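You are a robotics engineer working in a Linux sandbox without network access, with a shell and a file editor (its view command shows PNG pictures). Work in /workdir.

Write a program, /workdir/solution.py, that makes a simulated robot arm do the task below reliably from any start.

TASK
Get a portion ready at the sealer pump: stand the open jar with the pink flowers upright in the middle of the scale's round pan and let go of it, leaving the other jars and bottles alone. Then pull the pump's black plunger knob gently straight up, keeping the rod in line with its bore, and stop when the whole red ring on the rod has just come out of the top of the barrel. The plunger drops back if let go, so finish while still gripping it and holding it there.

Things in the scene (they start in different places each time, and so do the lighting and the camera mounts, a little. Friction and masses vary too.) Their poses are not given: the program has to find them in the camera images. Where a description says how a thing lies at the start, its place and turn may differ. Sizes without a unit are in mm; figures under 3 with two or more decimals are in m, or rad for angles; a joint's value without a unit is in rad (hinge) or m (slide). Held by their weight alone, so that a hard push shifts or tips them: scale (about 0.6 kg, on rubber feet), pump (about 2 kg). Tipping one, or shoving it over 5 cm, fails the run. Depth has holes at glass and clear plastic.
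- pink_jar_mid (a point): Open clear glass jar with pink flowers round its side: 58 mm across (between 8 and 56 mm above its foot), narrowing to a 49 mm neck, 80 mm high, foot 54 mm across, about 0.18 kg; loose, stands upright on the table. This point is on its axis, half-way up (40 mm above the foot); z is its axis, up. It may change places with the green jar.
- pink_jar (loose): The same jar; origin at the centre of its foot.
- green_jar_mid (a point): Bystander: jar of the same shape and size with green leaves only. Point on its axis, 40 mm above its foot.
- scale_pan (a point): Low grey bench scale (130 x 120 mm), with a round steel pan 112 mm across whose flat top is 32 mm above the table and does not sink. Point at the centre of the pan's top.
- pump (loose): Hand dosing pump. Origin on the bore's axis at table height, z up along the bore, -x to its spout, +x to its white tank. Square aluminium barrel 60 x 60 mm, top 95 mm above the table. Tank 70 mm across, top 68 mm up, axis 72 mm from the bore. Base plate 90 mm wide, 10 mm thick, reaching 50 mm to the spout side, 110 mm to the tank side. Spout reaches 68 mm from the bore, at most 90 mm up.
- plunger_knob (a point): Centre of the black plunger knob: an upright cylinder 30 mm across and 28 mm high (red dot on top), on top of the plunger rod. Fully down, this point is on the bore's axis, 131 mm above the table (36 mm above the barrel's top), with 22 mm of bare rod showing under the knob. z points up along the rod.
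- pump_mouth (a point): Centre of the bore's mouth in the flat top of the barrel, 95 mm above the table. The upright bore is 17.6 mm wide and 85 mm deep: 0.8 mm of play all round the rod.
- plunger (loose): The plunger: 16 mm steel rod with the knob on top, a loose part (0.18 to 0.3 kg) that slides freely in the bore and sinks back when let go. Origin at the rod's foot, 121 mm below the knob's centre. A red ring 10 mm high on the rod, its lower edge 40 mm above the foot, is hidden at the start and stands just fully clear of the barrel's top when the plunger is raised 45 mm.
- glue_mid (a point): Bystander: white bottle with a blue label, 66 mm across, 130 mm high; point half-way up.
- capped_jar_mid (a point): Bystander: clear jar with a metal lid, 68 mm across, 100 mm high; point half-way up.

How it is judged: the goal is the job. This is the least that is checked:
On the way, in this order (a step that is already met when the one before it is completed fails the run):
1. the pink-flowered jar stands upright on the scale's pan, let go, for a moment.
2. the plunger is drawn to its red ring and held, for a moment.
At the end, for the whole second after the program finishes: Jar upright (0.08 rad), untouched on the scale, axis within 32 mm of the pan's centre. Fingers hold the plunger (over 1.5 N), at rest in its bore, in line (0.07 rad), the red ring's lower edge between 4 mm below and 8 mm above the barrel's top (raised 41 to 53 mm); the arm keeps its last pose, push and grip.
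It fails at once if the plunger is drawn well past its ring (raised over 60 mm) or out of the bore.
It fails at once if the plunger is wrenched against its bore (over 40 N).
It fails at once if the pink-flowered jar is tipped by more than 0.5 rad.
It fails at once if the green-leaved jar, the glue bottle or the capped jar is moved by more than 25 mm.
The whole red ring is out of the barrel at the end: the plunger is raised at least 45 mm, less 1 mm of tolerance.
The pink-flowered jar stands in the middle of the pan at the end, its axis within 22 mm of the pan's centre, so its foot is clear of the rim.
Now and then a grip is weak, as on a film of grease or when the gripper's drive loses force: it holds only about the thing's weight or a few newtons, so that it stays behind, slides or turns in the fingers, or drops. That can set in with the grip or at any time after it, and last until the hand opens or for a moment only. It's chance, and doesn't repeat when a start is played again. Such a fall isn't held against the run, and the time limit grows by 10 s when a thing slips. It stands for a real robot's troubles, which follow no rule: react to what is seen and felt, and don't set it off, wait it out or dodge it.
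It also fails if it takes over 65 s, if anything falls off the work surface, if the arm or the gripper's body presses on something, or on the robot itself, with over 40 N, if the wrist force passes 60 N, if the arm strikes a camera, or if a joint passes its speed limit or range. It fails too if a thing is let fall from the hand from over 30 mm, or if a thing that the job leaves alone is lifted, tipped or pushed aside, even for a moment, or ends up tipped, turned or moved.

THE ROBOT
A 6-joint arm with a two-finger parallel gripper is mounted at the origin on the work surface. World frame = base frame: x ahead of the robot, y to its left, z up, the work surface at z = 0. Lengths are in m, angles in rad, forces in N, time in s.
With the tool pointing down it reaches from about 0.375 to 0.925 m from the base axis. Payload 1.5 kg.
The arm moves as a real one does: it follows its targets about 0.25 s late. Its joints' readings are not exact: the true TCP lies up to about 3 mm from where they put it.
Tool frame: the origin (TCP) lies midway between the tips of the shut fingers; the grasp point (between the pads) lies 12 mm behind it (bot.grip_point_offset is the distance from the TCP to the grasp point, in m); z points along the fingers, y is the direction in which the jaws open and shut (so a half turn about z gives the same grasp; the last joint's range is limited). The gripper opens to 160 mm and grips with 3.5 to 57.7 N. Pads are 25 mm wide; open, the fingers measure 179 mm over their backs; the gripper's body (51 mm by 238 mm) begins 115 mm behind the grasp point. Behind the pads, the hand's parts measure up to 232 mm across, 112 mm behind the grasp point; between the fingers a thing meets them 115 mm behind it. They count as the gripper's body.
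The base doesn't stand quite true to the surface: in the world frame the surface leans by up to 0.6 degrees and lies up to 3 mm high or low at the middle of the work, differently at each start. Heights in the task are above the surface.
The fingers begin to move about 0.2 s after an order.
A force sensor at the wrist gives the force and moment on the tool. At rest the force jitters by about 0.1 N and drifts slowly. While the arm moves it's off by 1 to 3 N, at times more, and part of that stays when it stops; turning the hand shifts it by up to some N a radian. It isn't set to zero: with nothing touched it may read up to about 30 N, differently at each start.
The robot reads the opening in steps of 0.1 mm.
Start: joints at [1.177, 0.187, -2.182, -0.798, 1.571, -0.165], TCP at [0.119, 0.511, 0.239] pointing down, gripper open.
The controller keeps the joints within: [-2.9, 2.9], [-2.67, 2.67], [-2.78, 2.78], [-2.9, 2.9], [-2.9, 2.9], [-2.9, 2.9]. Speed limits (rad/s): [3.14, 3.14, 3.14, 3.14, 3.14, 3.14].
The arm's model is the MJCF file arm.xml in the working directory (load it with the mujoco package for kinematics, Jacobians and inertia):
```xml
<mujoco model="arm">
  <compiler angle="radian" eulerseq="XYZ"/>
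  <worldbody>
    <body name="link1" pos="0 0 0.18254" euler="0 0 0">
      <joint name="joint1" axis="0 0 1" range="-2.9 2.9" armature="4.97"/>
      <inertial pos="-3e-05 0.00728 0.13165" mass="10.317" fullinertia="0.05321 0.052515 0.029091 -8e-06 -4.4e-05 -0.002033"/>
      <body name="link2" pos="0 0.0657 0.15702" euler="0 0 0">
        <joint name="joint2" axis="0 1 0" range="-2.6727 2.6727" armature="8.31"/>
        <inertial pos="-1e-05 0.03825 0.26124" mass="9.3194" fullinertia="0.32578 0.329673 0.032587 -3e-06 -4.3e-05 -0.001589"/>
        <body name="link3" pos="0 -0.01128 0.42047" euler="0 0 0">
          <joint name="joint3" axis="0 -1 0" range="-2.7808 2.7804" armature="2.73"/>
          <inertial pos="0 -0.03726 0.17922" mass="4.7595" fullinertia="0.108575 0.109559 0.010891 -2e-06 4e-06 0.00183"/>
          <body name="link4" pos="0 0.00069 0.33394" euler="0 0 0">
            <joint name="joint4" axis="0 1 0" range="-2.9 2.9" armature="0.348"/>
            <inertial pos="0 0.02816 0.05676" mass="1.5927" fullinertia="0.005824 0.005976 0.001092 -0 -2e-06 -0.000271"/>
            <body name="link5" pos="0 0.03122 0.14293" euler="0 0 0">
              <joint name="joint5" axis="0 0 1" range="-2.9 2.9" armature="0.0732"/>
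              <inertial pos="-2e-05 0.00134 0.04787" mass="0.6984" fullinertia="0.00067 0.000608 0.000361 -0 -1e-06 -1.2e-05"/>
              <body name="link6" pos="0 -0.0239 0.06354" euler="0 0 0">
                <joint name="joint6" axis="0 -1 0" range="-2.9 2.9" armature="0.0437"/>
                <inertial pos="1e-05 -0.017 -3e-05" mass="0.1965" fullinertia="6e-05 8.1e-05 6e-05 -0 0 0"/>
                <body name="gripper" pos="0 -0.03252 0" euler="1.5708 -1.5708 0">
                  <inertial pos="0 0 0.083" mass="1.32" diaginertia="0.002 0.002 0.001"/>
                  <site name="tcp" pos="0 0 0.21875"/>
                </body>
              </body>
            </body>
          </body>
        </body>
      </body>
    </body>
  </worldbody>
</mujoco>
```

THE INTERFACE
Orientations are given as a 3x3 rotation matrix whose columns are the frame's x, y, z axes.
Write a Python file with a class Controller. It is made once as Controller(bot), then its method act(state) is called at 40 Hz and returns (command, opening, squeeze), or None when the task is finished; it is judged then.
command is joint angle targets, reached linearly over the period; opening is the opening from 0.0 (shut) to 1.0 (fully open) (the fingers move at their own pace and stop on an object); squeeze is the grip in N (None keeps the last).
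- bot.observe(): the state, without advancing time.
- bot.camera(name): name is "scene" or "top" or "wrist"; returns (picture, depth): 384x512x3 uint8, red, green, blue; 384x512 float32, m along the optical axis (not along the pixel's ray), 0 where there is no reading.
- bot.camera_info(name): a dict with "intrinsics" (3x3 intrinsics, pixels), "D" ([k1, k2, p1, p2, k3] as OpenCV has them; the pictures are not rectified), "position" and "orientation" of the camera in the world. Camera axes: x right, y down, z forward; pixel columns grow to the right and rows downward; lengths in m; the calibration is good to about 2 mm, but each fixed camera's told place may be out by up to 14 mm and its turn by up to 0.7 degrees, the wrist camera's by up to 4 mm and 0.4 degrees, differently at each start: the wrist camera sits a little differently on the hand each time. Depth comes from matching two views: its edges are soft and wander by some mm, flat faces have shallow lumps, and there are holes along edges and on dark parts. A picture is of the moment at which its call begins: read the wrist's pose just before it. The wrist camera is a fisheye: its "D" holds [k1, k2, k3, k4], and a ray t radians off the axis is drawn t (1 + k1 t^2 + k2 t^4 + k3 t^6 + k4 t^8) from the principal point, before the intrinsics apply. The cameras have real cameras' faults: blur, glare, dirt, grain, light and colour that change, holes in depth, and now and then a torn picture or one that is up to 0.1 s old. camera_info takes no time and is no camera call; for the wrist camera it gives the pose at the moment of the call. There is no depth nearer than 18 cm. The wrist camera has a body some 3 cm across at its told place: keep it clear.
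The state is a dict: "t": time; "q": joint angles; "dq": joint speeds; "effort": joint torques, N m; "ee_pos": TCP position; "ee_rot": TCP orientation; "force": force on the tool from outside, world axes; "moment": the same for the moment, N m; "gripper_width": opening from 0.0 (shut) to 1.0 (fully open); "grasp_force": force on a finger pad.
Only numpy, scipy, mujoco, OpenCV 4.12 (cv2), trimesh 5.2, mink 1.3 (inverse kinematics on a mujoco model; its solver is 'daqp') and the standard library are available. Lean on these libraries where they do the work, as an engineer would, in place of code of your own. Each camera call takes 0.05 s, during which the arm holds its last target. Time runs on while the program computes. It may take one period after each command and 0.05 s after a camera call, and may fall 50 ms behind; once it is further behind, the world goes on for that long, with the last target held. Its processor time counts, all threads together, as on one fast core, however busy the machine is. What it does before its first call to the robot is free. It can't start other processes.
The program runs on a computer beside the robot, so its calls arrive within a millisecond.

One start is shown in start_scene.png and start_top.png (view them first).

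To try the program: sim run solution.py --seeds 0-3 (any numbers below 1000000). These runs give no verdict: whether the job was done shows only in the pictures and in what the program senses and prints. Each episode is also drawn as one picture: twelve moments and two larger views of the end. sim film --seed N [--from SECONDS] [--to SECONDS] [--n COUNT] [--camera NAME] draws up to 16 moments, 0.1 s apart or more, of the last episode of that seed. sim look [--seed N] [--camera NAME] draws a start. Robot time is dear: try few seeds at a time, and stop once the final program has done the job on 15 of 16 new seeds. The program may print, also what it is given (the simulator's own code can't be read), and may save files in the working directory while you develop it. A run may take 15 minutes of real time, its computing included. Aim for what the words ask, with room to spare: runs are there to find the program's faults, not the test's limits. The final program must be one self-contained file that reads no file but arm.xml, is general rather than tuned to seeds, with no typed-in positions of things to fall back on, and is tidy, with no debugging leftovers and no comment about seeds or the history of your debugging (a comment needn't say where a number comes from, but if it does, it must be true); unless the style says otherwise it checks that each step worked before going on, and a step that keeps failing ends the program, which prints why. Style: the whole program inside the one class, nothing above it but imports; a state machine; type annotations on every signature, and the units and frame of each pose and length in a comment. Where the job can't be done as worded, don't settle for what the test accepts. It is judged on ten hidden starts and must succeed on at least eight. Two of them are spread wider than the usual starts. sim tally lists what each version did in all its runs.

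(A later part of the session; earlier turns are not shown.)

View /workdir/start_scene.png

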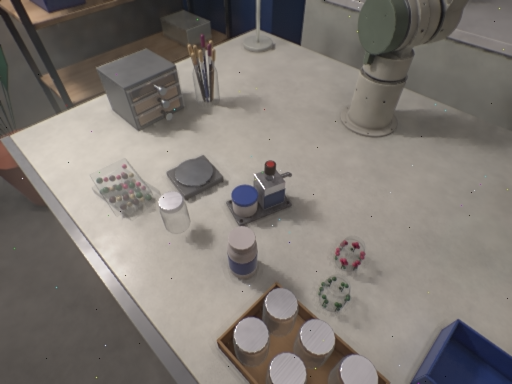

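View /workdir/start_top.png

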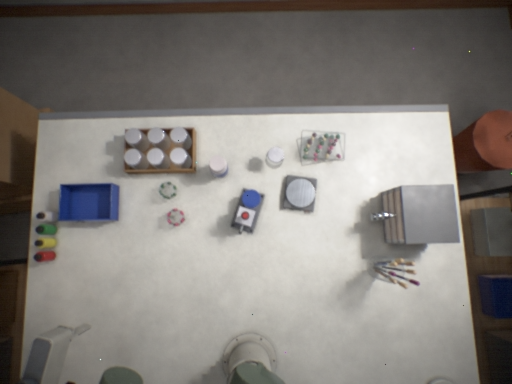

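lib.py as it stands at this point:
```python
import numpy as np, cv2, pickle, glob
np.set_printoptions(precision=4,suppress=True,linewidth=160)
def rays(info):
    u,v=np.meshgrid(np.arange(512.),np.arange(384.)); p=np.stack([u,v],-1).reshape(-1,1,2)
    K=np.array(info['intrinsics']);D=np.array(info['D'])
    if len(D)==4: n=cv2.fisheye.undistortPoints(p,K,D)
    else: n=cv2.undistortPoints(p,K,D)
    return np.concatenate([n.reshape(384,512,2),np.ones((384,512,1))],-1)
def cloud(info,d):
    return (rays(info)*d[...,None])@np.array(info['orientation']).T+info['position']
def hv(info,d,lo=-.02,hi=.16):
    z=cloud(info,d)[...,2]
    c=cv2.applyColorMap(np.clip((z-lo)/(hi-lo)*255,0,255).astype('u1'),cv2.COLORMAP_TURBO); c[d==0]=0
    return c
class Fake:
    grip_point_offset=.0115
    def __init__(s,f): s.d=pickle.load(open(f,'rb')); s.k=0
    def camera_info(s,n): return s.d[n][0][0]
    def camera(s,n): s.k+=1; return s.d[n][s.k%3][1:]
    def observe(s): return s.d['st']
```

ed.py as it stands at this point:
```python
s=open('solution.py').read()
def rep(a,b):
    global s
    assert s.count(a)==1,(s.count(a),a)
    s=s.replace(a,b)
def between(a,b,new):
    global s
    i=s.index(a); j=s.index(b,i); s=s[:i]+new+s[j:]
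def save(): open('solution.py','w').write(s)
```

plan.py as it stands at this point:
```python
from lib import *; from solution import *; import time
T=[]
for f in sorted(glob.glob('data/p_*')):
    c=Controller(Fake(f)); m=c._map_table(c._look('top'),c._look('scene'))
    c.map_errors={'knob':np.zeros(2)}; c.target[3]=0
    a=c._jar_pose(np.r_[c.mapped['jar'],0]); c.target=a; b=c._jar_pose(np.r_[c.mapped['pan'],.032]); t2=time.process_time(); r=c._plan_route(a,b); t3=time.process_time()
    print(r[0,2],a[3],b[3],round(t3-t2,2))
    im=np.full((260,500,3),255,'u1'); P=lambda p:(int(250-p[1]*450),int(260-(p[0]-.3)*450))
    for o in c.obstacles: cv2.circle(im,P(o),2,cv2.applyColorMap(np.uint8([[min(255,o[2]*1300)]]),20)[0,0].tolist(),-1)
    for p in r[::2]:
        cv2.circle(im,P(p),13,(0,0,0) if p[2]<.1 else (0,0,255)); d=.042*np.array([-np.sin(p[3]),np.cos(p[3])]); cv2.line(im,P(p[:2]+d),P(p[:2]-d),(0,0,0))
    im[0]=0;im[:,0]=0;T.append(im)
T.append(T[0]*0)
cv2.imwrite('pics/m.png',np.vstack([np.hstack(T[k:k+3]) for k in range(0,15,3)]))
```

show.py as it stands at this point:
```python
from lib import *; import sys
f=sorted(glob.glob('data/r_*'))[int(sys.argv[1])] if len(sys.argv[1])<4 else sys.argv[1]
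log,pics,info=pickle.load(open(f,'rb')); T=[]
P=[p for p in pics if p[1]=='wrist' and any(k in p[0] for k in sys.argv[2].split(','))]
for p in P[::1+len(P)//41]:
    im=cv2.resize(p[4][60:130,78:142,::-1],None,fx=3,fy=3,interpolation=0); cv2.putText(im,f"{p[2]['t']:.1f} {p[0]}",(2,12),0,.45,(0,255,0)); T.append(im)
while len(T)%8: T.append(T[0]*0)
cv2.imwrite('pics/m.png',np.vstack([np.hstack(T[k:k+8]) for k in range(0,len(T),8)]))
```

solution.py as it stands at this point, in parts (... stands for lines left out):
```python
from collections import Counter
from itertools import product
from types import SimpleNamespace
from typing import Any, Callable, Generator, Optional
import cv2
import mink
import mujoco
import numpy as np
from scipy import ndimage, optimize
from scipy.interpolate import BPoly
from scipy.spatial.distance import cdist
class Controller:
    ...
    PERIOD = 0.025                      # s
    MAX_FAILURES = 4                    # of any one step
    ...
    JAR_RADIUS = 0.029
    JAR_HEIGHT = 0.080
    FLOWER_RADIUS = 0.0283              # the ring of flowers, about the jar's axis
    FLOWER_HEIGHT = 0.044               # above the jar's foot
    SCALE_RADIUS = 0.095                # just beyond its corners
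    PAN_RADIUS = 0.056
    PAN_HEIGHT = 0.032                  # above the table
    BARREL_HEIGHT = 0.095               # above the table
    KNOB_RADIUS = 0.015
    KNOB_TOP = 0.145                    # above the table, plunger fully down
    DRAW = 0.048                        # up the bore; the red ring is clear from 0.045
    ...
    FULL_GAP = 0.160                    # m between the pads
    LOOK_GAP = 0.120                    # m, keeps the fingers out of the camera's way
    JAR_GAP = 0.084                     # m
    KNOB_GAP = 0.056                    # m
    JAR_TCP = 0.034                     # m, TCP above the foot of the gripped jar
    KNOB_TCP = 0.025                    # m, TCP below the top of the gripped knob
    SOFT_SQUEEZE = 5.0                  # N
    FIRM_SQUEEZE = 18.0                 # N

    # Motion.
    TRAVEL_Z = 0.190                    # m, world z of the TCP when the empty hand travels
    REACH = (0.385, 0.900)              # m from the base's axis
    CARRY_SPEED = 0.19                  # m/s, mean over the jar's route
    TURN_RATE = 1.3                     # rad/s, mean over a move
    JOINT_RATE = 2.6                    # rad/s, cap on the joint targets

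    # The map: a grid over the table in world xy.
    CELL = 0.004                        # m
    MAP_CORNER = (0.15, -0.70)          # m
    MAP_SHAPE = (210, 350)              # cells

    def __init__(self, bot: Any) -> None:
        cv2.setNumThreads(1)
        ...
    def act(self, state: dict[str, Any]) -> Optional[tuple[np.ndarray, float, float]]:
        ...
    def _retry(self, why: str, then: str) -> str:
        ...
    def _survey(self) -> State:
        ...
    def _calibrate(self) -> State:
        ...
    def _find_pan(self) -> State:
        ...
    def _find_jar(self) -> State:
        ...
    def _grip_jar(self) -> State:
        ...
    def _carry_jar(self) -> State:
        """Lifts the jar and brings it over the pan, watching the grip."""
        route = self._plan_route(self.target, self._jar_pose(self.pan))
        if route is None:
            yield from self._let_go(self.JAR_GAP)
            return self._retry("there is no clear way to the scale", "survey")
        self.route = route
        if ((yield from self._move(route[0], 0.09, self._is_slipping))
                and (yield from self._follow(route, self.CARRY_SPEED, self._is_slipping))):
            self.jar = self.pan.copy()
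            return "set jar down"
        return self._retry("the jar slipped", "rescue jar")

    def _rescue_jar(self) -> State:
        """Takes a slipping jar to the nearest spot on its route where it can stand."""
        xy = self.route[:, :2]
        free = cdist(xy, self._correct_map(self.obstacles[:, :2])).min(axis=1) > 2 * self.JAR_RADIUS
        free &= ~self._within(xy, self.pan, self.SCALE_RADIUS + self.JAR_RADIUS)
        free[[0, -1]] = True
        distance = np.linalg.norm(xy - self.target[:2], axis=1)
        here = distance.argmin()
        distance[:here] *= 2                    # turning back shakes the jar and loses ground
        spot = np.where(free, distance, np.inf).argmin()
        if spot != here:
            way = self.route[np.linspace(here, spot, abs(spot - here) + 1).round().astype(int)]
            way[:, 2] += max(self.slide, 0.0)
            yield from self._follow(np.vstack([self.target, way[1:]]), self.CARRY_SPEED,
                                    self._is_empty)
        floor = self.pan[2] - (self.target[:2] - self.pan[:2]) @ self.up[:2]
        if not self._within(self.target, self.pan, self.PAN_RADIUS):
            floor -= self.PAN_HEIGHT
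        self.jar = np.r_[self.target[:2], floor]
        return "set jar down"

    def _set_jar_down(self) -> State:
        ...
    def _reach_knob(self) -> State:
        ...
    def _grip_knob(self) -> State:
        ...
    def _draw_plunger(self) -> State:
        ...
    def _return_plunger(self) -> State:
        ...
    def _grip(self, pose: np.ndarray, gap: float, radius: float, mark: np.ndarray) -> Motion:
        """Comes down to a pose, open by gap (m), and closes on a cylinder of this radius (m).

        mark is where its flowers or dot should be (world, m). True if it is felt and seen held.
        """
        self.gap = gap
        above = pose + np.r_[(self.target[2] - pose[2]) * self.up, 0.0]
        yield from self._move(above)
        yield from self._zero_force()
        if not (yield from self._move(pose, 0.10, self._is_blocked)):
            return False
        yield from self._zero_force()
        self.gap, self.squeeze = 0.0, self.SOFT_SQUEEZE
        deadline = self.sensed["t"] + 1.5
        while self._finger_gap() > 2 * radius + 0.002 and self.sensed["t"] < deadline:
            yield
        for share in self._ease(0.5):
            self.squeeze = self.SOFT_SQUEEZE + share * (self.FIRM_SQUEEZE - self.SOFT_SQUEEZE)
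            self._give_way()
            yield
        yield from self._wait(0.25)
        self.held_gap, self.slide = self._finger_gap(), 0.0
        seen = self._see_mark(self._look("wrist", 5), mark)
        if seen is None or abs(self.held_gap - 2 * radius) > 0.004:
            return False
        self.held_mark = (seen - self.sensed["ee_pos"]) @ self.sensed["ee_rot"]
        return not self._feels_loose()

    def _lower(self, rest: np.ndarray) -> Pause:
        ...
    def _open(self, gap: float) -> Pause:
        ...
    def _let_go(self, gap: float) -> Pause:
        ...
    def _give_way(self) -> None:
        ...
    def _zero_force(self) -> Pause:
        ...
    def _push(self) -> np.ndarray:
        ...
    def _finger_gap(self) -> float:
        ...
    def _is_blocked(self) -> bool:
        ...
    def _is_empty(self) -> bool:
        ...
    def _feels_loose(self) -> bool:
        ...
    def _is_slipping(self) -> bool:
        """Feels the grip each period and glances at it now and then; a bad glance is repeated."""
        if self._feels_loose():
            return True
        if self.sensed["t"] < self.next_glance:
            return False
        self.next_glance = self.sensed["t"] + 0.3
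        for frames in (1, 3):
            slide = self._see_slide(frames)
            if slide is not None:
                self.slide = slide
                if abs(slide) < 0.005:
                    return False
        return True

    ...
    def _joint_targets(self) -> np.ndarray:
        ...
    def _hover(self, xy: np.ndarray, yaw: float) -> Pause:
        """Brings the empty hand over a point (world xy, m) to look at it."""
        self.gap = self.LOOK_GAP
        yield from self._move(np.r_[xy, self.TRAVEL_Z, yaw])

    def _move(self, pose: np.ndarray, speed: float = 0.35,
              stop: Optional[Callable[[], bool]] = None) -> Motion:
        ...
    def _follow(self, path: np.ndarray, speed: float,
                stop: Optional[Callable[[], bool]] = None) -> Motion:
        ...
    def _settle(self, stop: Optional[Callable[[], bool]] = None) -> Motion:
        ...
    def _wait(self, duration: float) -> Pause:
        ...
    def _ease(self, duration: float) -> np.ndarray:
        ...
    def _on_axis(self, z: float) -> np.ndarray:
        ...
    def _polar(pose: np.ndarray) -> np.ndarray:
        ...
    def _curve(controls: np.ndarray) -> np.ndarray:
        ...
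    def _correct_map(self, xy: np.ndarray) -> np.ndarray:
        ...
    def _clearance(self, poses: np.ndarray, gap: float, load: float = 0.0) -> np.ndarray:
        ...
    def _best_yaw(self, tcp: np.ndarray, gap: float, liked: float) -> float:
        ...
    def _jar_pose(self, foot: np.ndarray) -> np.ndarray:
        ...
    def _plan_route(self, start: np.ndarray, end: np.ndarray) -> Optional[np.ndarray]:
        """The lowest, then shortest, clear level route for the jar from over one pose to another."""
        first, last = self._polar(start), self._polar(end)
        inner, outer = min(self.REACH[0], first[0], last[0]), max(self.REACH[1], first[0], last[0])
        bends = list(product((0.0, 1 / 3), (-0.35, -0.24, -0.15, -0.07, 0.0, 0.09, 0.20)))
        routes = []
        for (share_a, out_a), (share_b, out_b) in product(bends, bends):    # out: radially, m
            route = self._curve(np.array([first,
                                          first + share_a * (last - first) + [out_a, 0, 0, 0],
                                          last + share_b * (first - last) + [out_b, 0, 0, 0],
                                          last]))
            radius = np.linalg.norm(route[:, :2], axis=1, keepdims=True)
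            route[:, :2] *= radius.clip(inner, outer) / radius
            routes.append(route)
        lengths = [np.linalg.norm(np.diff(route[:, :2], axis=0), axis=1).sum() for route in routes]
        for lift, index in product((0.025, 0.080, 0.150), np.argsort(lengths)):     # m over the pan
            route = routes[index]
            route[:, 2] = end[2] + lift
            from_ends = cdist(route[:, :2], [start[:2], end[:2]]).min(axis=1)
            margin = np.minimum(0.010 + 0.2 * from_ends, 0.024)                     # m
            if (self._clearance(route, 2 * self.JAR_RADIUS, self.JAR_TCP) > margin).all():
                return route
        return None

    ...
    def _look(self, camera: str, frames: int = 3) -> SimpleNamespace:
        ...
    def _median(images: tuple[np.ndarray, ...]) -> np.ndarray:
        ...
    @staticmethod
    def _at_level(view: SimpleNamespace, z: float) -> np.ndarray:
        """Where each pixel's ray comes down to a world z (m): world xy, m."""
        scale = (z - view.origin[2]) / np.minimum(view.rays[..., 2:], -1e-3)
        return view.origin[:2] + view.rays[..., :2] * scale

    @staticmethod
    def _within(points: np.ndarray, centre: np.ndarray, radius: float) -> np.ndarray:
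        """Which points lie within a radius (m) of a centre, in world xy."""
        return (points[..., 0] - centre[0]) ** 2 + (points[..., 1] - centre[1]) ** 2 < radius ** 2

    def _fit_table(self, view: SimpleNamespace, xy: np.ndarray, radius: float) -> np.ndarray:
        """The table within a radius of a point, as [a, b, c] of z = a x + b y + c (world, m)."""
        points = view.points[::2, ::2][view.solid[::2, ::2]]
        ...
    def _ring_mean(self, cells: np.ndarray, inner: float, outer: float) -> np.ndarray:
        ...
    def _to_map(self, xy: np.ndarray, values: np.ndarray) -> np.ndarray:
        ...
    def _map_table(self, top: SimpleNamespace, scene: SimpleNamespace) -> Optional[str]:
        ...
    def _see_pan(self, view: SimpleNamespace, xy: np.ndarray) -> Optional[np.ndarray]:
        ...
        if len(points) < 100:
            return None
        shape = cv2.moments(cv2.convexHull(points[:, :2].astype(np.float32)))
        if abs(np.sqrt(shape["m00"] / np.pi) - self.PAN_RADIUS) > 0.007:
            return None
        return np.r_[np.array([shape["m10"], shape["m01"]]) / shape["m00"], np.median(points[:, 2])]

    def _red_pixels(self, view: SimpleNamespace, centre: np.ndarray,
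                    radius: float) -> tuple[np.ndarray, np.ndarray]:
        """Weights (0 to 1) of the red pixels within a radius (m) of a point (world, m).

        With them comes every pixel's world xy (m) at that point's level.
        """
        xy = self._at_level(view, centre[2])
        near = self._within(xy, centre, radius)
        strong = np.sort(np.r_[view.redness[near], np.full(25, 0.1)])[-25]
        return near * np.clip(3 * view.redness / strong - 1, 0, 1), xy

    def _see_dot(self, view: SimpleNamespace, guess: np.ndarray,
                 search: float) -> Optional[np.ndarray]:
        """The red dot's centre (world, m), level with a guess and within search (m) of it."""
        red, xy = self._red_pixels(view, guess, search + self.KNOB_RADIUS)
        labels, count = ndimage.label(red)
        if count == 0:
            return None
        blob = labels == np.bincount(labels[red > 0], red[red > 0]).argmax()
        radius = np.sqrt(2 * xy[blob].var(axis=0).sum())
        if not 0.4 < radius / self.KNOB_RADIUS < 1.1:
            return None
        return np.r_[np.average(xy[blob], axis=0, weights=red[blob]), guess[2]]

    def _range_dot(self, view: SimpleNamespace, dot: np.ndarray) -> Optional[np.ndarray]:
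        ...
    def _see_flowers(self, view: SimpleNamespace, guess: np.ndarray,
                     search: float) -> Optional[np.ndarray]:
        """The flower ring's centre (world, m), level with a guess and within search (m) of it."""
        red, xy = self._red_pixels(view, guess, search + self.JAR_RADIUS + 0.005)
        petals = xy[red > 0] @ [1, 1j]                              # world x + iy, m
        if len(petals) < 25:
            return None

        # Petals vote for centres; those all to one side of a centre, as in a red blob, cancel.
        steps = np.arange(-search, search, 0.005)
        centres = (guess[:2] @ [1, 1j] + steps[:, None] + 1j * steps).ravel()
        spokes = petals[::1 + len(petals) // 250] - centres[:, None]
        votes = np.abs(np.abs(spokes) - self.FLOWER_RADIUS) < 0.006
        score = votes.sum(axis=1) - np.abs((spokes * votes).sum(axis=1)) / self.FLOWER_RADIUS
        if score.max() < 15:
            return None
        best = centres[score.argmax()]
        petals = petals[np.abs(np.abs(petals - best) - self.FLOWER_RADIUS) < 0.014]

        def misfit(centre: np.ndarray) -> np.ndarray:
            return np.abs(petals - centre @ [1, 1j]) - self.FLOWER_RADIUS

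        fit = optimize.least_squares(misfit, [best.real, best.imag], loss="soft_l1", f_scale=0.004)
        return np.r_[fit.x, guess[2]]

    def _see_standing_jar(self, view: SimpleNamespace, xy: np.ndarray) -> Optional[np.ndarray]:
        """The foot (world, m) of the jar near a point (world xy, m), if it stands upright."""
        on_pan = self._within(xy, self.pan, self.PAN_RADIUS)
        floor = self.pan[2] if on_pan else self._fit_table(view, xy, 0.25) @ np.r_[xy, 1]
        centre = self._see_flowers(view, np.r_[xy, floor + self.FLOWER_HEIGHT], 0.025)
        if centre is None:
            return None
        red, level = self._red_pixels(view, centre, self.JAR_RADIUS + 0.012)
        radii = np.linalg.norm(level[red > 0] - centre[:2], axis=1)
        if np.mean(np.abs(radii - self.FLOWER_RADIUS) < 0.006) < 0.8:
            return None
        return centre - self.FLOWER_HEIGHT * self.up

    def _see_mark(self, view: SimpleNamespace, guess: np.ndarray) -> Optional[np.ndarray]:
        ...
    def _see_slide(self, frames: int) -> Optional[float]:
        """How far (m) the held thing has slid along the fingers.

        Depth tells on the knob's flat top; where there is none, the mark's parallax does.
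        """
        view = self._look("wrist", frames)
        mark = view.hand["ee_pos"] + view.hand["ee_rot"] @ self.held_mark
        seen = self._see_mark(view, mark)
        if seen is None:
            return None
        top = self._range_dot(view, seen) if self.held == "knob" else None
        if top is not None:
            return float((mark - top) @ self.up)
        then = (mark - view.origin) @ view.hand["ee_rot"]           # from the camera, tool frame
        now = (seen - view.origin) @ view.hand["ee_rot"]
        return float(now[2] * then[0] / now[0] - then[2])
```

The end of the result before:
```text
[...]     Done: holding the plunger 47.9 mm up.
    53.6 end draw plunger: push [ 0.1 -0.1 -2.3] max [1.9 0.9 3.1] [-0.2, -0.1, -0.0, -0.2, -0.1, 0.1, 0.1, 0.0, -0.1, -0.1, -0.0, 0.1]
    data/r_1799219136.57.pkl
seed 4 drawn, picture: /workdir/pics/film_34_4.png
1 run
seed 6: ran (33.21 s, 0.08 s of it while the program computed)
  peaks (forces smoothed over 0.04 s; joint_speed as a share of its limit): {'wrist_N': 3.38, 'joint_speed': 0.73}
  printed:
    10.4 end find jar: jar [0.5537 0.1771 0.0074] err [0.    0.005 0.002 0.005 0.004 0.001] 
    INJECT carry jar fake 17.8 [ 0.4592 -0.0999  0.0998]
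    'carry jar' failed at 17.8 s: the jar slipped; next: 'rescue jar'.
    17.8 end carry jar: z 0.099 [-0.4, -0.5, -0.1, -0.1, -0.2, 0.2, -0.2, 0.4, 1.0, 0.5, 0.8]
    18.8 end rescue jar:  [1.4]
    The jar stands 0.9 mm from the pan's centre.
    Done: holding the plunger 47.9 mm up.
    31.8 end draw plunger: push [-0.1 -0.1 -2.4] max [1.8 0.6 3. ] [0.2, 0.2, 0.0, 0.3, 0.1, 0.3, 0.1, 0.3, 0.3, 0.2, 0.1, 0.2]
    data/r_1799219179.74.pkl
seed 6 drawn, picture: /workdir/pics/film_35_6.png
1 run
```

```bash
cd /workdir; sim film --seed 3 --from 18.2 --to 20.5 --n 16 --camera scene; python - <<'E'
from lib import *
log,pics,info=pickle.load(open('data/r_1799219064.79.pkl','rb'))
for l in log:
    if 18.2<l[0]['t']<19.3: print(round(l[0]['t'],2),l[1],l[0]['ee_pos'],l[5].round(1),round(l[0]['gripper_width']*160,1),round(l[0]['grasp_force'],1))
T=[]
for p in [p for p in pics if p[1]=='wrist' and p[2]['t']>18][:12]:
    im=cv2.resize(p[4][20:120,55:151,::-1],None,fx=4,fy=4,interpolation=0); cv2.putText(im,f"{p[2]['t']:.1f} {p[0]}",(2,12),0,.45,(0,255,0)); T.append(im)
cv2.imwrite('pics/m.png',np.vstack([np.hstack(T[k:k+4]) for k in range(0,12,4)]))
log,pics,info=pickle.load(open('data/r_1799219027.44.pkl','rb'))
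for l in log[::4]:
    if 47.4<l[0]['t']<50.5: print(round(l[0]['t'],2),l[1],l[0]['ee_pos'],l[5].round(1),round(l[0]['gripper_width']*160,1),round(l[0]['grasp_force'],1))
E
ls -t pics | head -3
```

View /workdir/pics/m.png

```text
picture: /workdir/pics/part_0_3.png
18.27 carry jar [ 0.3971 -0.0124  0.0896] [ 0.4  1.6 -2.3] 56.8 18.0
18.29 carry jar [ 0.3975 -0.0186  0.0895] [ 0.1  0.9 -1.7] 56.8 18.0
18.32 carry jar [ 0.3981 -0.0247  0.0894] [ 0.3 -0.3 -0.8] 56.8 18.0
18.34 carry jar [ 0.399  -0.03    0.0894] [ 0.1  0.1 -1. ] 56.8 18.0
18.37 carry jar [ 0.4    -0.0348  0.0894] [-0.8  0.7 -1.5] 56.8 18.0
18.39 carry jar [ 0.4009 -0.0395  0.0894] [-1.3  0.5 -1.2] 56.8 18.0
18.42 carry jar [ 0.402  -0.0445  0.0892] [-1.9  1.5 -1.4] 56.8 18.0
18.44 carry jar [ 0.4034 -0.0497  0.0891] [-1.2  1.8 -1.5] 56.8 18.0
18.47 carry jar [ 0.4052 -0.055   0.089 ] [-1.4  1.3 -2.2] 56.8 18.0
18.49 carry jar [ 0.4073 -0.0604  0.0889] [ 0.   1.1 -0.9] 56.8 18.0
18.57 carry jar [ 0.4157 -0.0777  0.0892] [0.7 0.8 0.5] 58.4 18.0
18.59 carry jar [ 0.4188 -0.0836  0.0894] [1.  0.4 0.4] 58.6 18.0
18.62 carry jar [ 0.4219 -0.0893  0.0896] [ 1.3 -0.6 -0.3] 58.7 18.0
18.64 carry jar [ 0.4248 -0.0944  0.0898] [ 0.4 -0.8  0.8] 58.8 18.0
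18.67 carry jar [ 0.4273 -0.099   0.0899] [-0.6  0.4  1. ] 58.8 18.0
18.69 carry jar [ 0.4295 -0.1033  0.0898] [-1.   0.9 -0.1] 58.8 18.0
18.72 carry jar [ 0.4318 -0.1078  0.0895] [-0.6  0.9 -0.8] 58.8 18.0
18.74 set jar down [ 0.4343 -0.1125  0.0893] [-0.8  1.4 -1.4] 58.8 0.0
18.77 set jar down [ 0.4371 -0.1175  0.0893] [-1.4  0.8 -0.3] 58.8 0.0
18.79 set jar down [ 0.4403 -0.1225  0.0895] [-0.7  0.8  0.2] 58.8 0.0
18.82 set jar down [ 0.4437 -0.1277  0.0896] [-0.6  0.3  0.1] 58.8 0.0
18.84 set jar down [ 0.4472 -0.1331  0.0897] [-0.8 -0.  -0.2] 58.8 0.0
18.87 set jar down [ 0.4506 -0.1384  0.09  ] [ 0.2 -0.6  0.2] 58.8 0.0
18.89 set jar down [ 0.4537 -0.1433  0.0903] [ 1.8 -1.2 -0.1] 58.8 0.0
18.92 set jar down [ 0.4564 -0.1473  0.0906] [ 1.6 -1.6  0.8] 58.8 0.0
18.94 set jar down [ 0.4586 -0.1506  0.0908] [ 1.3 -0.8  1.3] 58.8 0.0
18.97 set jar down [ 0.4602 -0.1533  0.0908] [ 1.1 -0.3  1. ] 57.3 0.0
18.99 set jar down [ 0.4613 -0.1555  0.0907] [ 0.9 -0.6  0.3] 54.4 0.0
19.02 set jar down [ 0.462  -0.1571  0.0905] [ 0.5 -0.6  0.4] 50.6 0.0
19.04 set jar down [ 0.4625 -0.1583  0.0903] [ 0.5 -0.4  0.2] 46.3 0.0
19.07 set jar down [ 0.4628 -0.159   0.0899] [ 0.6 -0.4  0.1] 41.7 0.0
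19.09 set jar down [ 0.4631 -0.1596  0.0896] [ 0.  -0.2 -0.3] 36.8 0.0
19.12 set jar down [ 0.4633 -0.1601  0.0894] [-0.  0. -0.] 31.9 0.0
19.14 set jar down [ 0.4635 -0.1605  0.0892] [ 0.1  0.  -0.6] 26.9 0.0
19.17 set jar down [ 0.4637 -0.1608  0.0891] [ 0.2 -0.  -0.1] 21.9 0.0
19.19 set jar down [ 0.4639 -0.1611  0.089 ] [-0. -0. -0.] 16.9 0.0
19.22 set jar down [ 0.4642 -0.1613  0.0889] [0.  0.1 0. ] 11.8 0.0
19.24 set jar down [ 0.4644 -0.1616  0.0889] [0.1 0.  0.3] 7.1 0.0
19.27 set jar down [ 0.4646 -0.1617  0.0889] [-0.2  0.2  0.4] 4.2 0.0
19.29 set jar down [ 0.4647 -0.1619  0.0889] [0.1 0.  0.1] 2.5 0.0
47.73 draw plunger [0.5986 0.0308 0.1216] [0.1 0.  0.6] 29.7 18.0
47.83 draw plunger [0.5986 0.0308 0.1216] [ 0.1 -0.1  0.5] 29.7 18.0
47.92 draw plunger [0.5986 0.0308 0.1216] [-0.   0.1  0.5] 29.7 18.0
48.08 draw plunger [0.5976 0.0309 0.1217] [ 0.3 -0.2 -2. ] 29.7 18.0
48.17 draw plunger [0.5973 0.0309 0.1227] [ 0.1 -0.2 -2. ] 29.7 18.0
48.33 draw plunger [0.5977 0.0309 0.1259] [-0.  -0.  -1.7] 29.5 18.0
48.42 draw plunger [0.5983 0.0309 0.1284] [ 0.2  0.2 -1.6] 29.5 18.0
48.52 return plunger [0.5981 0.0309 0.1305] [ 0.2  0.  -1.8] 29.5 18.0
48.83 return plunger [0.5987 0.0308 0.137 ] [-0.   0.1 -1.8] 29.2 18.0
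49.08 return plunger [0.5984 0.0309 0.1373] [-0.   0.1 -2. ] 29.2 18.0
49.17 return plunger [0.5984 0.0309 0.1374] [0.1 0.  0.1] 29.2 18.0
49.27 return plunger [0.5985 0.0309 0.1374] [ 0.1 -0.1  0.1] 29.2 18.0
49.38 return plunger [0.5985 0.0309 0.1375] [ 0.1 -0.  -0. ] 29.2 18.0
49.48 return plunger [0.5985 0.0309 0.1375] [-0.  -0.  -0.1] 29.0 18.0
49.58 return plunger [0.5985 0.0309 0.1375] [0.1 0.1 0.1] 29.0 18.0
49.67 return plunger [0.5985 0.0309 0.1376] [0.  0.  0.2] 29.0 18.0
49.77 return plunger [0.5985 0.0308 0.1376] [0.1 0.1 0.2] 29.0 18.0
49.88 return plunger [0.5989 0.0307 0.1376] [-0.1  0.1  1.1] 29.0 18.0
49.98 return plunger [0.5996 0.0306 0.1374] [-0.8 -0.1  3.8] 29.2 18.0
50.08 return plunger [0.5998 0.0305 0.1369] [-0.2 -0.1  3.2] 29.2 18.0
50.17 return plunger [0.5994 0.0306 0.1368] [0.4 0.  1.8] 30.6 0.0
50.27 return plunger [0.5986 0.0307 0.1366] [ 0.1 -0.   1.8] 46.4 0.0
m.png
part_0_3.png
film_35_6.png
```

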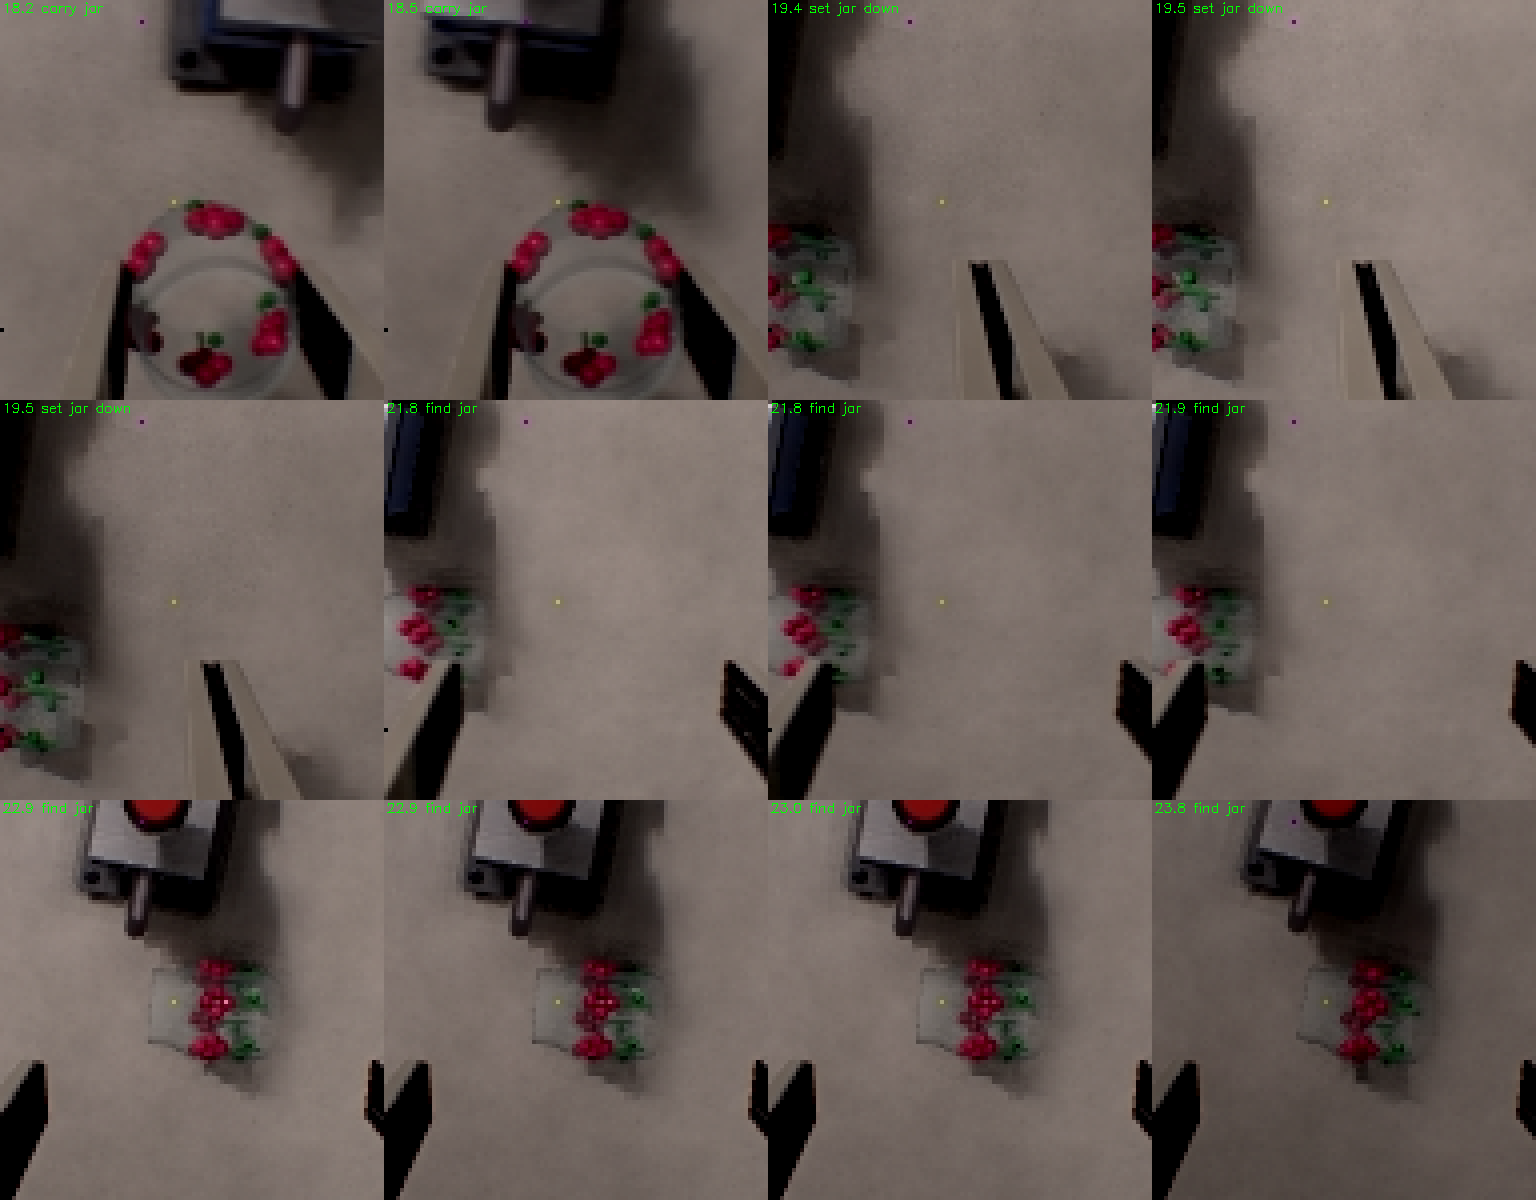

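```bash
cd /workdir; python - <<'E'
from ed import *
rep('''"""The lowest, then shortest, clear level route for the jar from over one pose to another."""''','''"""The lowest, then shortest, clear route (poses) for the jar from one pose to over another.

        The glass is kept close above whatever is under it, and climbs only at the scale.
        """''')
between("        for lift, index in product(","            margin = np",'''        start_height = self.PAN_HEIGHT * self._within(start, self.pan, self.PAN_RADIUS)
        for height, index in product(self.CARRY_HEIGHTS, np.argsort(lengths)):
            route = routes[index]
            to_start, to_end = cdist([start[:2], end[:2]], route[:, :2])
            to_scale = to_end - self.SCALE_RADIUS - self.JAR_RADIUS
            climb = np.interp(to_scale, [0.0, 0.08], [self.PAN_HEIGHT + self.CARRY_HEIGHTS[0], 0.0])
            route[:, 2] = (np.linspace(start[2] - start_height, end[2] - self.PAN_HEIGHT, len(route))
                           + np.maximum(height, climb))
''')
rep("0.2 * from_ends, 0.024)                     # m","0.2 * np.minimum(to_start, to_end), 0.024)      # m")
rep("    CARRY_SPEED = 0.19                  # m/s, mean over the jar's route\n","    CARRY_SPEED = 0.17                  # m/s, mean over the jar's route\n    CARRY_HEIGHTS = (0.015, 0.057, 0.112, 0.182)    # m, choices for its foot above the table\n")
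rep("        distance[:here] *= 2                    # turning back shakes the jar and loses ground\n","")
rep("""        free = cdist(xy, self._correct_map(self.obstacles[:, :2])).min(axis=1) > 2 * self.JAR_RADIUS
        free &= ~self._within(xy, self.pan, self.SCALE_RADIUS + self.JAR_RADIUS)
""","""        room = cdist(xy, self._correct_map(self.obstacles[:, :2])).min(axis=1) - self.JAR_RADIUS
        free = (room > 0.022) & ~self._within(xy, self.pan, self.SCALE_RADIUS + self.JAR_RADIUS)
""")
rep('self.next_glance = self.sensed["t"] + 0.3','self.next_glance = self.sensed["t"] + 0.22')
rep("self._move(route[0], 0.09,","self._move(route[0], 0.07,")
save()
from lib import *
# strength of red in the wrist frames: marks versus an empty hand
for f in sorted(glob.glob('data/r_*')):
    log,pics,_=pickle.load(open(f,'rb')); R={}
    for p in pics:
        if p[1]!='wrist': continue
        im=p[4].astype('f4'); r,g,b=cv2.split(im/(np.median(im[:120:4,::4],axis=(0,1))+1)); x=(r-g-np.maximum(g-b,0))[55:125,80:135]
        R.setdefault(p[0],[]).append(np.sort(x.ravel())[-25])
    print({k[:9]:(round(float(min(v)),2),round(float(max(v)),2)) for k,v in R.items() if k in('calibrate','find pan','find jar','carry jar','draw plunger')})
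E
python plan.py
```

```text
{'calibrate': (0.61, 0.75), 'find pan': (0.06, 0.08), 'find jar': (0.32, 0.6), 'carry jar': (0.5, 0.85), 'draw plun': (0.48, 0.56)}
{'calibrate': (0.73, 0.76), 'find pan': (0.09, 0.09), 'find jar': (0.58, 0.62), 'carry jar': (0.64, 0.75), 'draw plun': (0.2, 0.3)}
{'calibrate': (0.76, 0.81), 'find pan': (-0.0, 0.01), 'find jar': (0.5, 0.71), 'carry jar': (0.73, 1.05), 'draw plun': (0.75, 0.81)}
{'calibrate': (0.61, 0.75), 'find pan': (0.06, 0.07), 'find jar': (0.3, 0.57), 'carry jar': (0.49, 0.85), 'draw plun': (0.48, 0.57)}
{'calibrate': (0.78, 1.02), 'find pan': (0.02, 0.02), 'find jar': (0.67, 0.78), 'carry jar': (0.85, 1.12), 'draw plun': (0.13, 0.36)}
{'calibrate': (0.41, 0.65), 'find pan': (0.03, 0.03), 'find jar': (0.41, 0.59), 'carry jar': (0.47, 0.68), 'draw plun': (0.21, 0.23)}
{'calibrate': (0.73, 0.75), 'find pan': (0.06, 0.07), 'find jar': (0.49, 0.63), 'carry jar': (0.49, 0.88), 'draw plun': (0.64, 0.79)}
{'calibrate': (0.62, 0.68), 'find pan': (0.11, 0.11), 'find jar': (0.6, 0.68), 'carry jar': (0.67, 0.77), 'draw plun': (0.2, 0.29)}
{'calibrate': (0.78, 0.87), 'find pan': (0.06, 0.06), 'find jar': (0.57, 0.66), 'carry jar': (0.73, 0.84), 'draw plun': (0.69, 0.75)}
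{'calibrate': (0.76, 0.85), 'find pan': (0.06, 0.07), 'find jar': (0.69, 0.75), 'carry jar': (0.85, 0.96), 'draw plun': (0.58, 0.64)}
{'calibrate': (0.59, 0.7), 'find pan': (0.1, 0.13), 'find jar': (0.54, 0.65), 'carry jar': (0.7, 0.73), 'draw plun': (0.4, 0.44)}
{'calibrate': (0.52, 0.77), 'find pan': (0.16, 0.16), 'find jar': (0.63, 0.67), 'carry jar': (0.73, 0.76), 'draw plun': (0.43, 0.5)}
{'calibrate': (0.69, 0.74), 'find pan': (0.06, 0.07), 'find jar': (0.63, 0.85), 'carry jar': (0.81, 1.01), 'draw plun': (0.7, 0.78)}
{'calibrate': (0.39, 0.61), 'find pan': (0.01, 0.02), 'find jar': (0.44, 0.55), 'carry jar': (0.51, 0.86), 'draw plun': (0.25, 0.31)}
{'calibrate': (0.77, 0.91), 'find pan': (0.06, 0.07), 'find jar': (0.02, 0.81), 'carry jar': (0.86, 0.96)}
{'calibrate': (0.5, 0.55), 'find pan': (0.03, 0.03), 'find jar': (0.44, 0.52), 'carry jar': (0.48, 0.7), 'draw plun': (0.24, 0.28)}
{'calibrate': (0.53, 0.59), 'find pan': (0.05, 0.06), 'find jar': (0.33, 0.46), 'carry jar': (0.43, 0.54), 'draw plun': (0.34, 0.41)}
0.091 0.7853981633974483 0.7853981633974483 0.38
0.049 0.0 0.0 0.08
0.049 0.0 0.0 0.09
0.049 0.0 0.2617993877991494 0.12
0.049 0.0 0.0 0.01
0.049 1.2217304763960306 1.2217304763960306 0.1
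0.049 0.0 0.0 0.01
0.14600000000000002 -0.6981317007977318 -0.9599310885968813 0.46
0.049 0.0 0.0 0.01
0.049 0.0 0.5235987755982988 0.01
0.14600000000000002 0.0 0.0 0.41
0.049 0.0 0.0 0.01
0.049 0.0 0.0 0.01
0.049 0.0 0.0 0.26
```

```bash
cd /workdir; python - <<'E'
from ed import *
rep('''centre: np.ndarray,
                    radius: float) -> tuple[np.ndarray, np.ndarray]:''','''centre: np.ndarray, radius: float,
                    faintest: float) -> tuple[np.ndarray, np.ndarray]:''')
rep('''        With them comes every pixel's world xy (m) at that point's level.
''','''        They are scaled to the strongest redness there, taken as no less than faintest.
        With them comes every pixel's world xy (m) at that point's level.
''')
rep("np.full(25, 0.1)","np.full(25, faintest)")
rep("search + self.KNOB_RADIUS)","search + self.KNOB_RADIUS, self.FAINT_DOT)")
rep("search + self.JAR_RADIUS + 0.005)","search + 1.2 * self.JAR_RADIUS, self.FAINT_FLOWERS)")
rep("centre, self.JAR_RADIUS + 0.012)","centre, 1.4 * self.JAR_RADIUS, self.FAINT_FLOWERS)")
rep('''    # The map: a grid''','''    # The least redness to expect (see _look); the dot may lie in the hand's shadow.
    FAINT_FLOWERS = 0.27
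    FAINT_DOT = 0.12

    # The map: a grid''')
rep('''        if seen is None or abs(self.held_gap - 2 * radius) > 0.004:
            return False
        self.held_mark = (seen - self.sensed["ee_pos"]) @ self.sensed["ee_rot"]
        return not self._feels_loose()
''','''        if seen is not None and self._within(seen, mark, 0.008):
            mark = seen
        self.held_mark = (mark - self.sensed["ee_pos"]) @ self.sensed["ee_rot"]
        return abs(self.held_gap - 2 * radius) < 0.004 and not self._is_slipping()
''')
rep('self._look("wrist", 5), mark','self._look("wrist"), mark')
rep('''        seen = self._see_mark(view, mark)
        if seen is None:
            return None
        top = self._range_dot(view, seen) if self.held == "knob" else None
        if top is not None:
            return float((mark - top) @ self.up)
''','''        top = self._range_dot(view, mark) if self.held == "knob" else None
        if top is not None:
            return float((mark - top) @ self.up)
        seen = self._see_mark(view, mark)
        if seen is None:
            return None
''')
rep('''        yield from self._move(np.r_[xy, self.TRAVEL_Z, yaw])
''','''        yield from self._move(np.r_[xy, self.TRAVEL_Z, yaw])
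        yield from self._open(self.LOOK_GAP)
''')
save()
E
r(){ (cat solution.py hook.py inj.py; echo "PLAN=$2") > inj_t.py; sim run inj_t.py --seeds $1 | grep -v "end calib\|end find pan\|end grip"; }
r 3,8 "[('carry jar',3.0,'stay'),('draw plunger',1.8,'brief')]"; r 4 "[('carry jar',2.4,'brief')]"
```

```text
seed 3: ran (55.53 s, 0.18 s of it while the program computed)
  peaks (forces smoothed over 0.04 s; joint_speed as a share of its limit): {'wrist_N': 3.41, 'joint_speed': 0.76}
  printed:
    10.7 end find jar: jar [ 0.4776  0.2161 -0.0019] err [-0.003  0.009 -0.008  0.009 -0.     0.008] 
    INJECT carry jar stay 18.0 [ 0.3958 -0.0084  0.0471]
    'carry jar' failed at 19.1 s: the jar slipped; next: 'rescue jar'.
    19.1 end carry jar: z 0.047 [0.0, 0.0, -0.0, -0.2, -0.1, 0.1, 0.1, 0.1, 0.3, 0.5, 0.8, 0.7, 0.6, 0.0, 0.9, 9.2, 3.3, -0.1, -1.4, -7.9, -8.9]
    24.6 end set jar down:  [-10.6]
    25.1 end find jar: jar [ 0.4782 -0.1964 -0.0031] err [-0.003  0.009 -0.008  0.009 -0.     0.008] 
    32.5 end carry jar: z 0.046 [-0.1, -0.2, -0.0, -0.0, -0.2, -0.2, 0.1, -0.2, -0.5, -0.7, -0.6, -1.0, -1.1, -1.3, -1.2]
    The jar stands 1.0 mm from the pan's centre.
    INJECT draw plunger brief 43.3 [ 0.5231 -0.0114  0.1509]
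    'draw plunger' failed at 43.8 s: the knob slipped; next: 'return plunger'.
    43.8 end draw plunger: push [-0.1  0.   0.1] max [1.7 0.9 2.9] [-0.1, -0.2, -0.1, -0.0, -0.3, -0.2, 0.0, -0.0, -0.1, -0.0, 43.0, 42.3]
    47.0 end return plunger:  [44.3]
    Done: holding the plunger 48.0 mm up.
    54.1 end draw plunger: push [-0.  -0.2 -2.3] max [1.7 1.2 2.9] [-0.1, -0.1, -0.1, -0.2, -0.0, 0.2, -0.1, -0.2, -0.3, -0.2, -0.1, -0.2, -0.3, 0.0, -0.0, -0.2, -0.1]
    data/r_1799219607.48.pkl
seed 8: ran (34.68 s, 0.61 s of it while the program computed)
  peaks (forces smoothed over 0.04 s; joint_speed as a share of its limit): {'wrist_N': 23.28, 'joint_speed': 0.61}
  printed:
    10.5 end find jar: jar [0.4217 0.2714 0.0019] err [-0.004  0.005 -0.002  0.004 -0.004  0.003] 
    INJECT carry jar stay 18.3 [0.4293 0.2594 0.148 ]
    'carry jar' failed at 18.7 s: the jar slipped; next: 'rescue jar'.
    18.7 end carry jar: z 0.148 [-0.0, 0.0, 0.2, 0.3, 0.5, 0.4, 0.6, 0.8, 0.9, 0.7, 0.8, 0.8, 0.8, 0.8, 0.9, 87.8, -22.0]
    19.8 end rescue jar:  [None]
    'find jar' failed at 28.3 s: the pink jar is not seen standing upright; next: 'find jar'.
    'find jar' failed at 30.4 s: the pink jar is not seen standing upright; next: 'find jar'.
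    'find jar' failed at 31.7 s: the pink jar is not seen standing upright; next: 'find jar'.
    Giving up, 'find jar' keeps failing: the pink jar is not seen standing upright.
    data/r_1799219581.95.pkl
seed 3 drawn, picture: /workdir/pics/film_37_3.png
seed 8 drawn, picture: /workdir/pics/film_37_8.png
2 run
seed 4: ran (53.77 s, 0.27 s of it while the program computed)
  peaks (forces smoothed over 0.04 s; joint_speed as a share of its limit): {'wrist_N': 7.15, 'joint_speed': 0.74}
  printed:
    11.1 end find jar: jar [0.5492 0.2836 0.0006] err [ 0.009 -0.005  0.012 -0.002  0.003 -0.008] 
    'carry jar' failed at 15.8 s: the jar slipped; next: 'rescue jar'.
    15.8 end carry jar: z 0.050 [-0.0, 0.1, 7.1, 9.1]
    20.3 end set jar down:  [11.0]
    20.8 end find jar: jar [0.549  0.2844 0.0008] err [ 0.009 -0.005  0.012 -0.002  0.003 -0.008] 
    INJECT carry jar brief 25.0 [0.5494 0.2844 0.0349]
    'carry jar' failed at 25.5 s: the jar slipped; next: 'rescue jar'.
    25.5 end carry jar: z 0.050 [0.0, -0.4]
    28.5 end set jar down:  [8.0]
    29.0 end find jar: jar [0.5487 0.2857 0.0007] err [ 0.009 -0.005  0.012 -0.002  0.003 -0.008] 
    39.5 end carry jar: z 0.050 [0.1, -0.0, -0.1, -0.2, -0.1, -0.1, -0.3, -0.2, 0.0, -0.1, 0.1, -0.0, 0.1, 0.4, 0.9, 0.9, 0.6, 0.6, 0.1, -0.7, -0.6, -0.7, -0.9, -1.2, -1.2, -1.1, -0.8, -0.7, -0.8]
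    The jar stands 1.0 mm from the pan's centre.
    Done: holding the plunger 47.9 mm up.
    52.3 end draw plunger: push [ 0.3 -0.2 -2.7] max [2.1 0.9 3.3] [-0.1, 0.0, 0.1, 0.0, 0.1, 0.2, 0.1, 0.0, -0.0, -0.1, 0.0, -0.0, 0.1, -0.1, 0.0, 0.2, 0.0]
    data/r_1799219678.87.pkl
seed 4 drawn, picture: /workdir/pics/film_38_4.png
1 run
```

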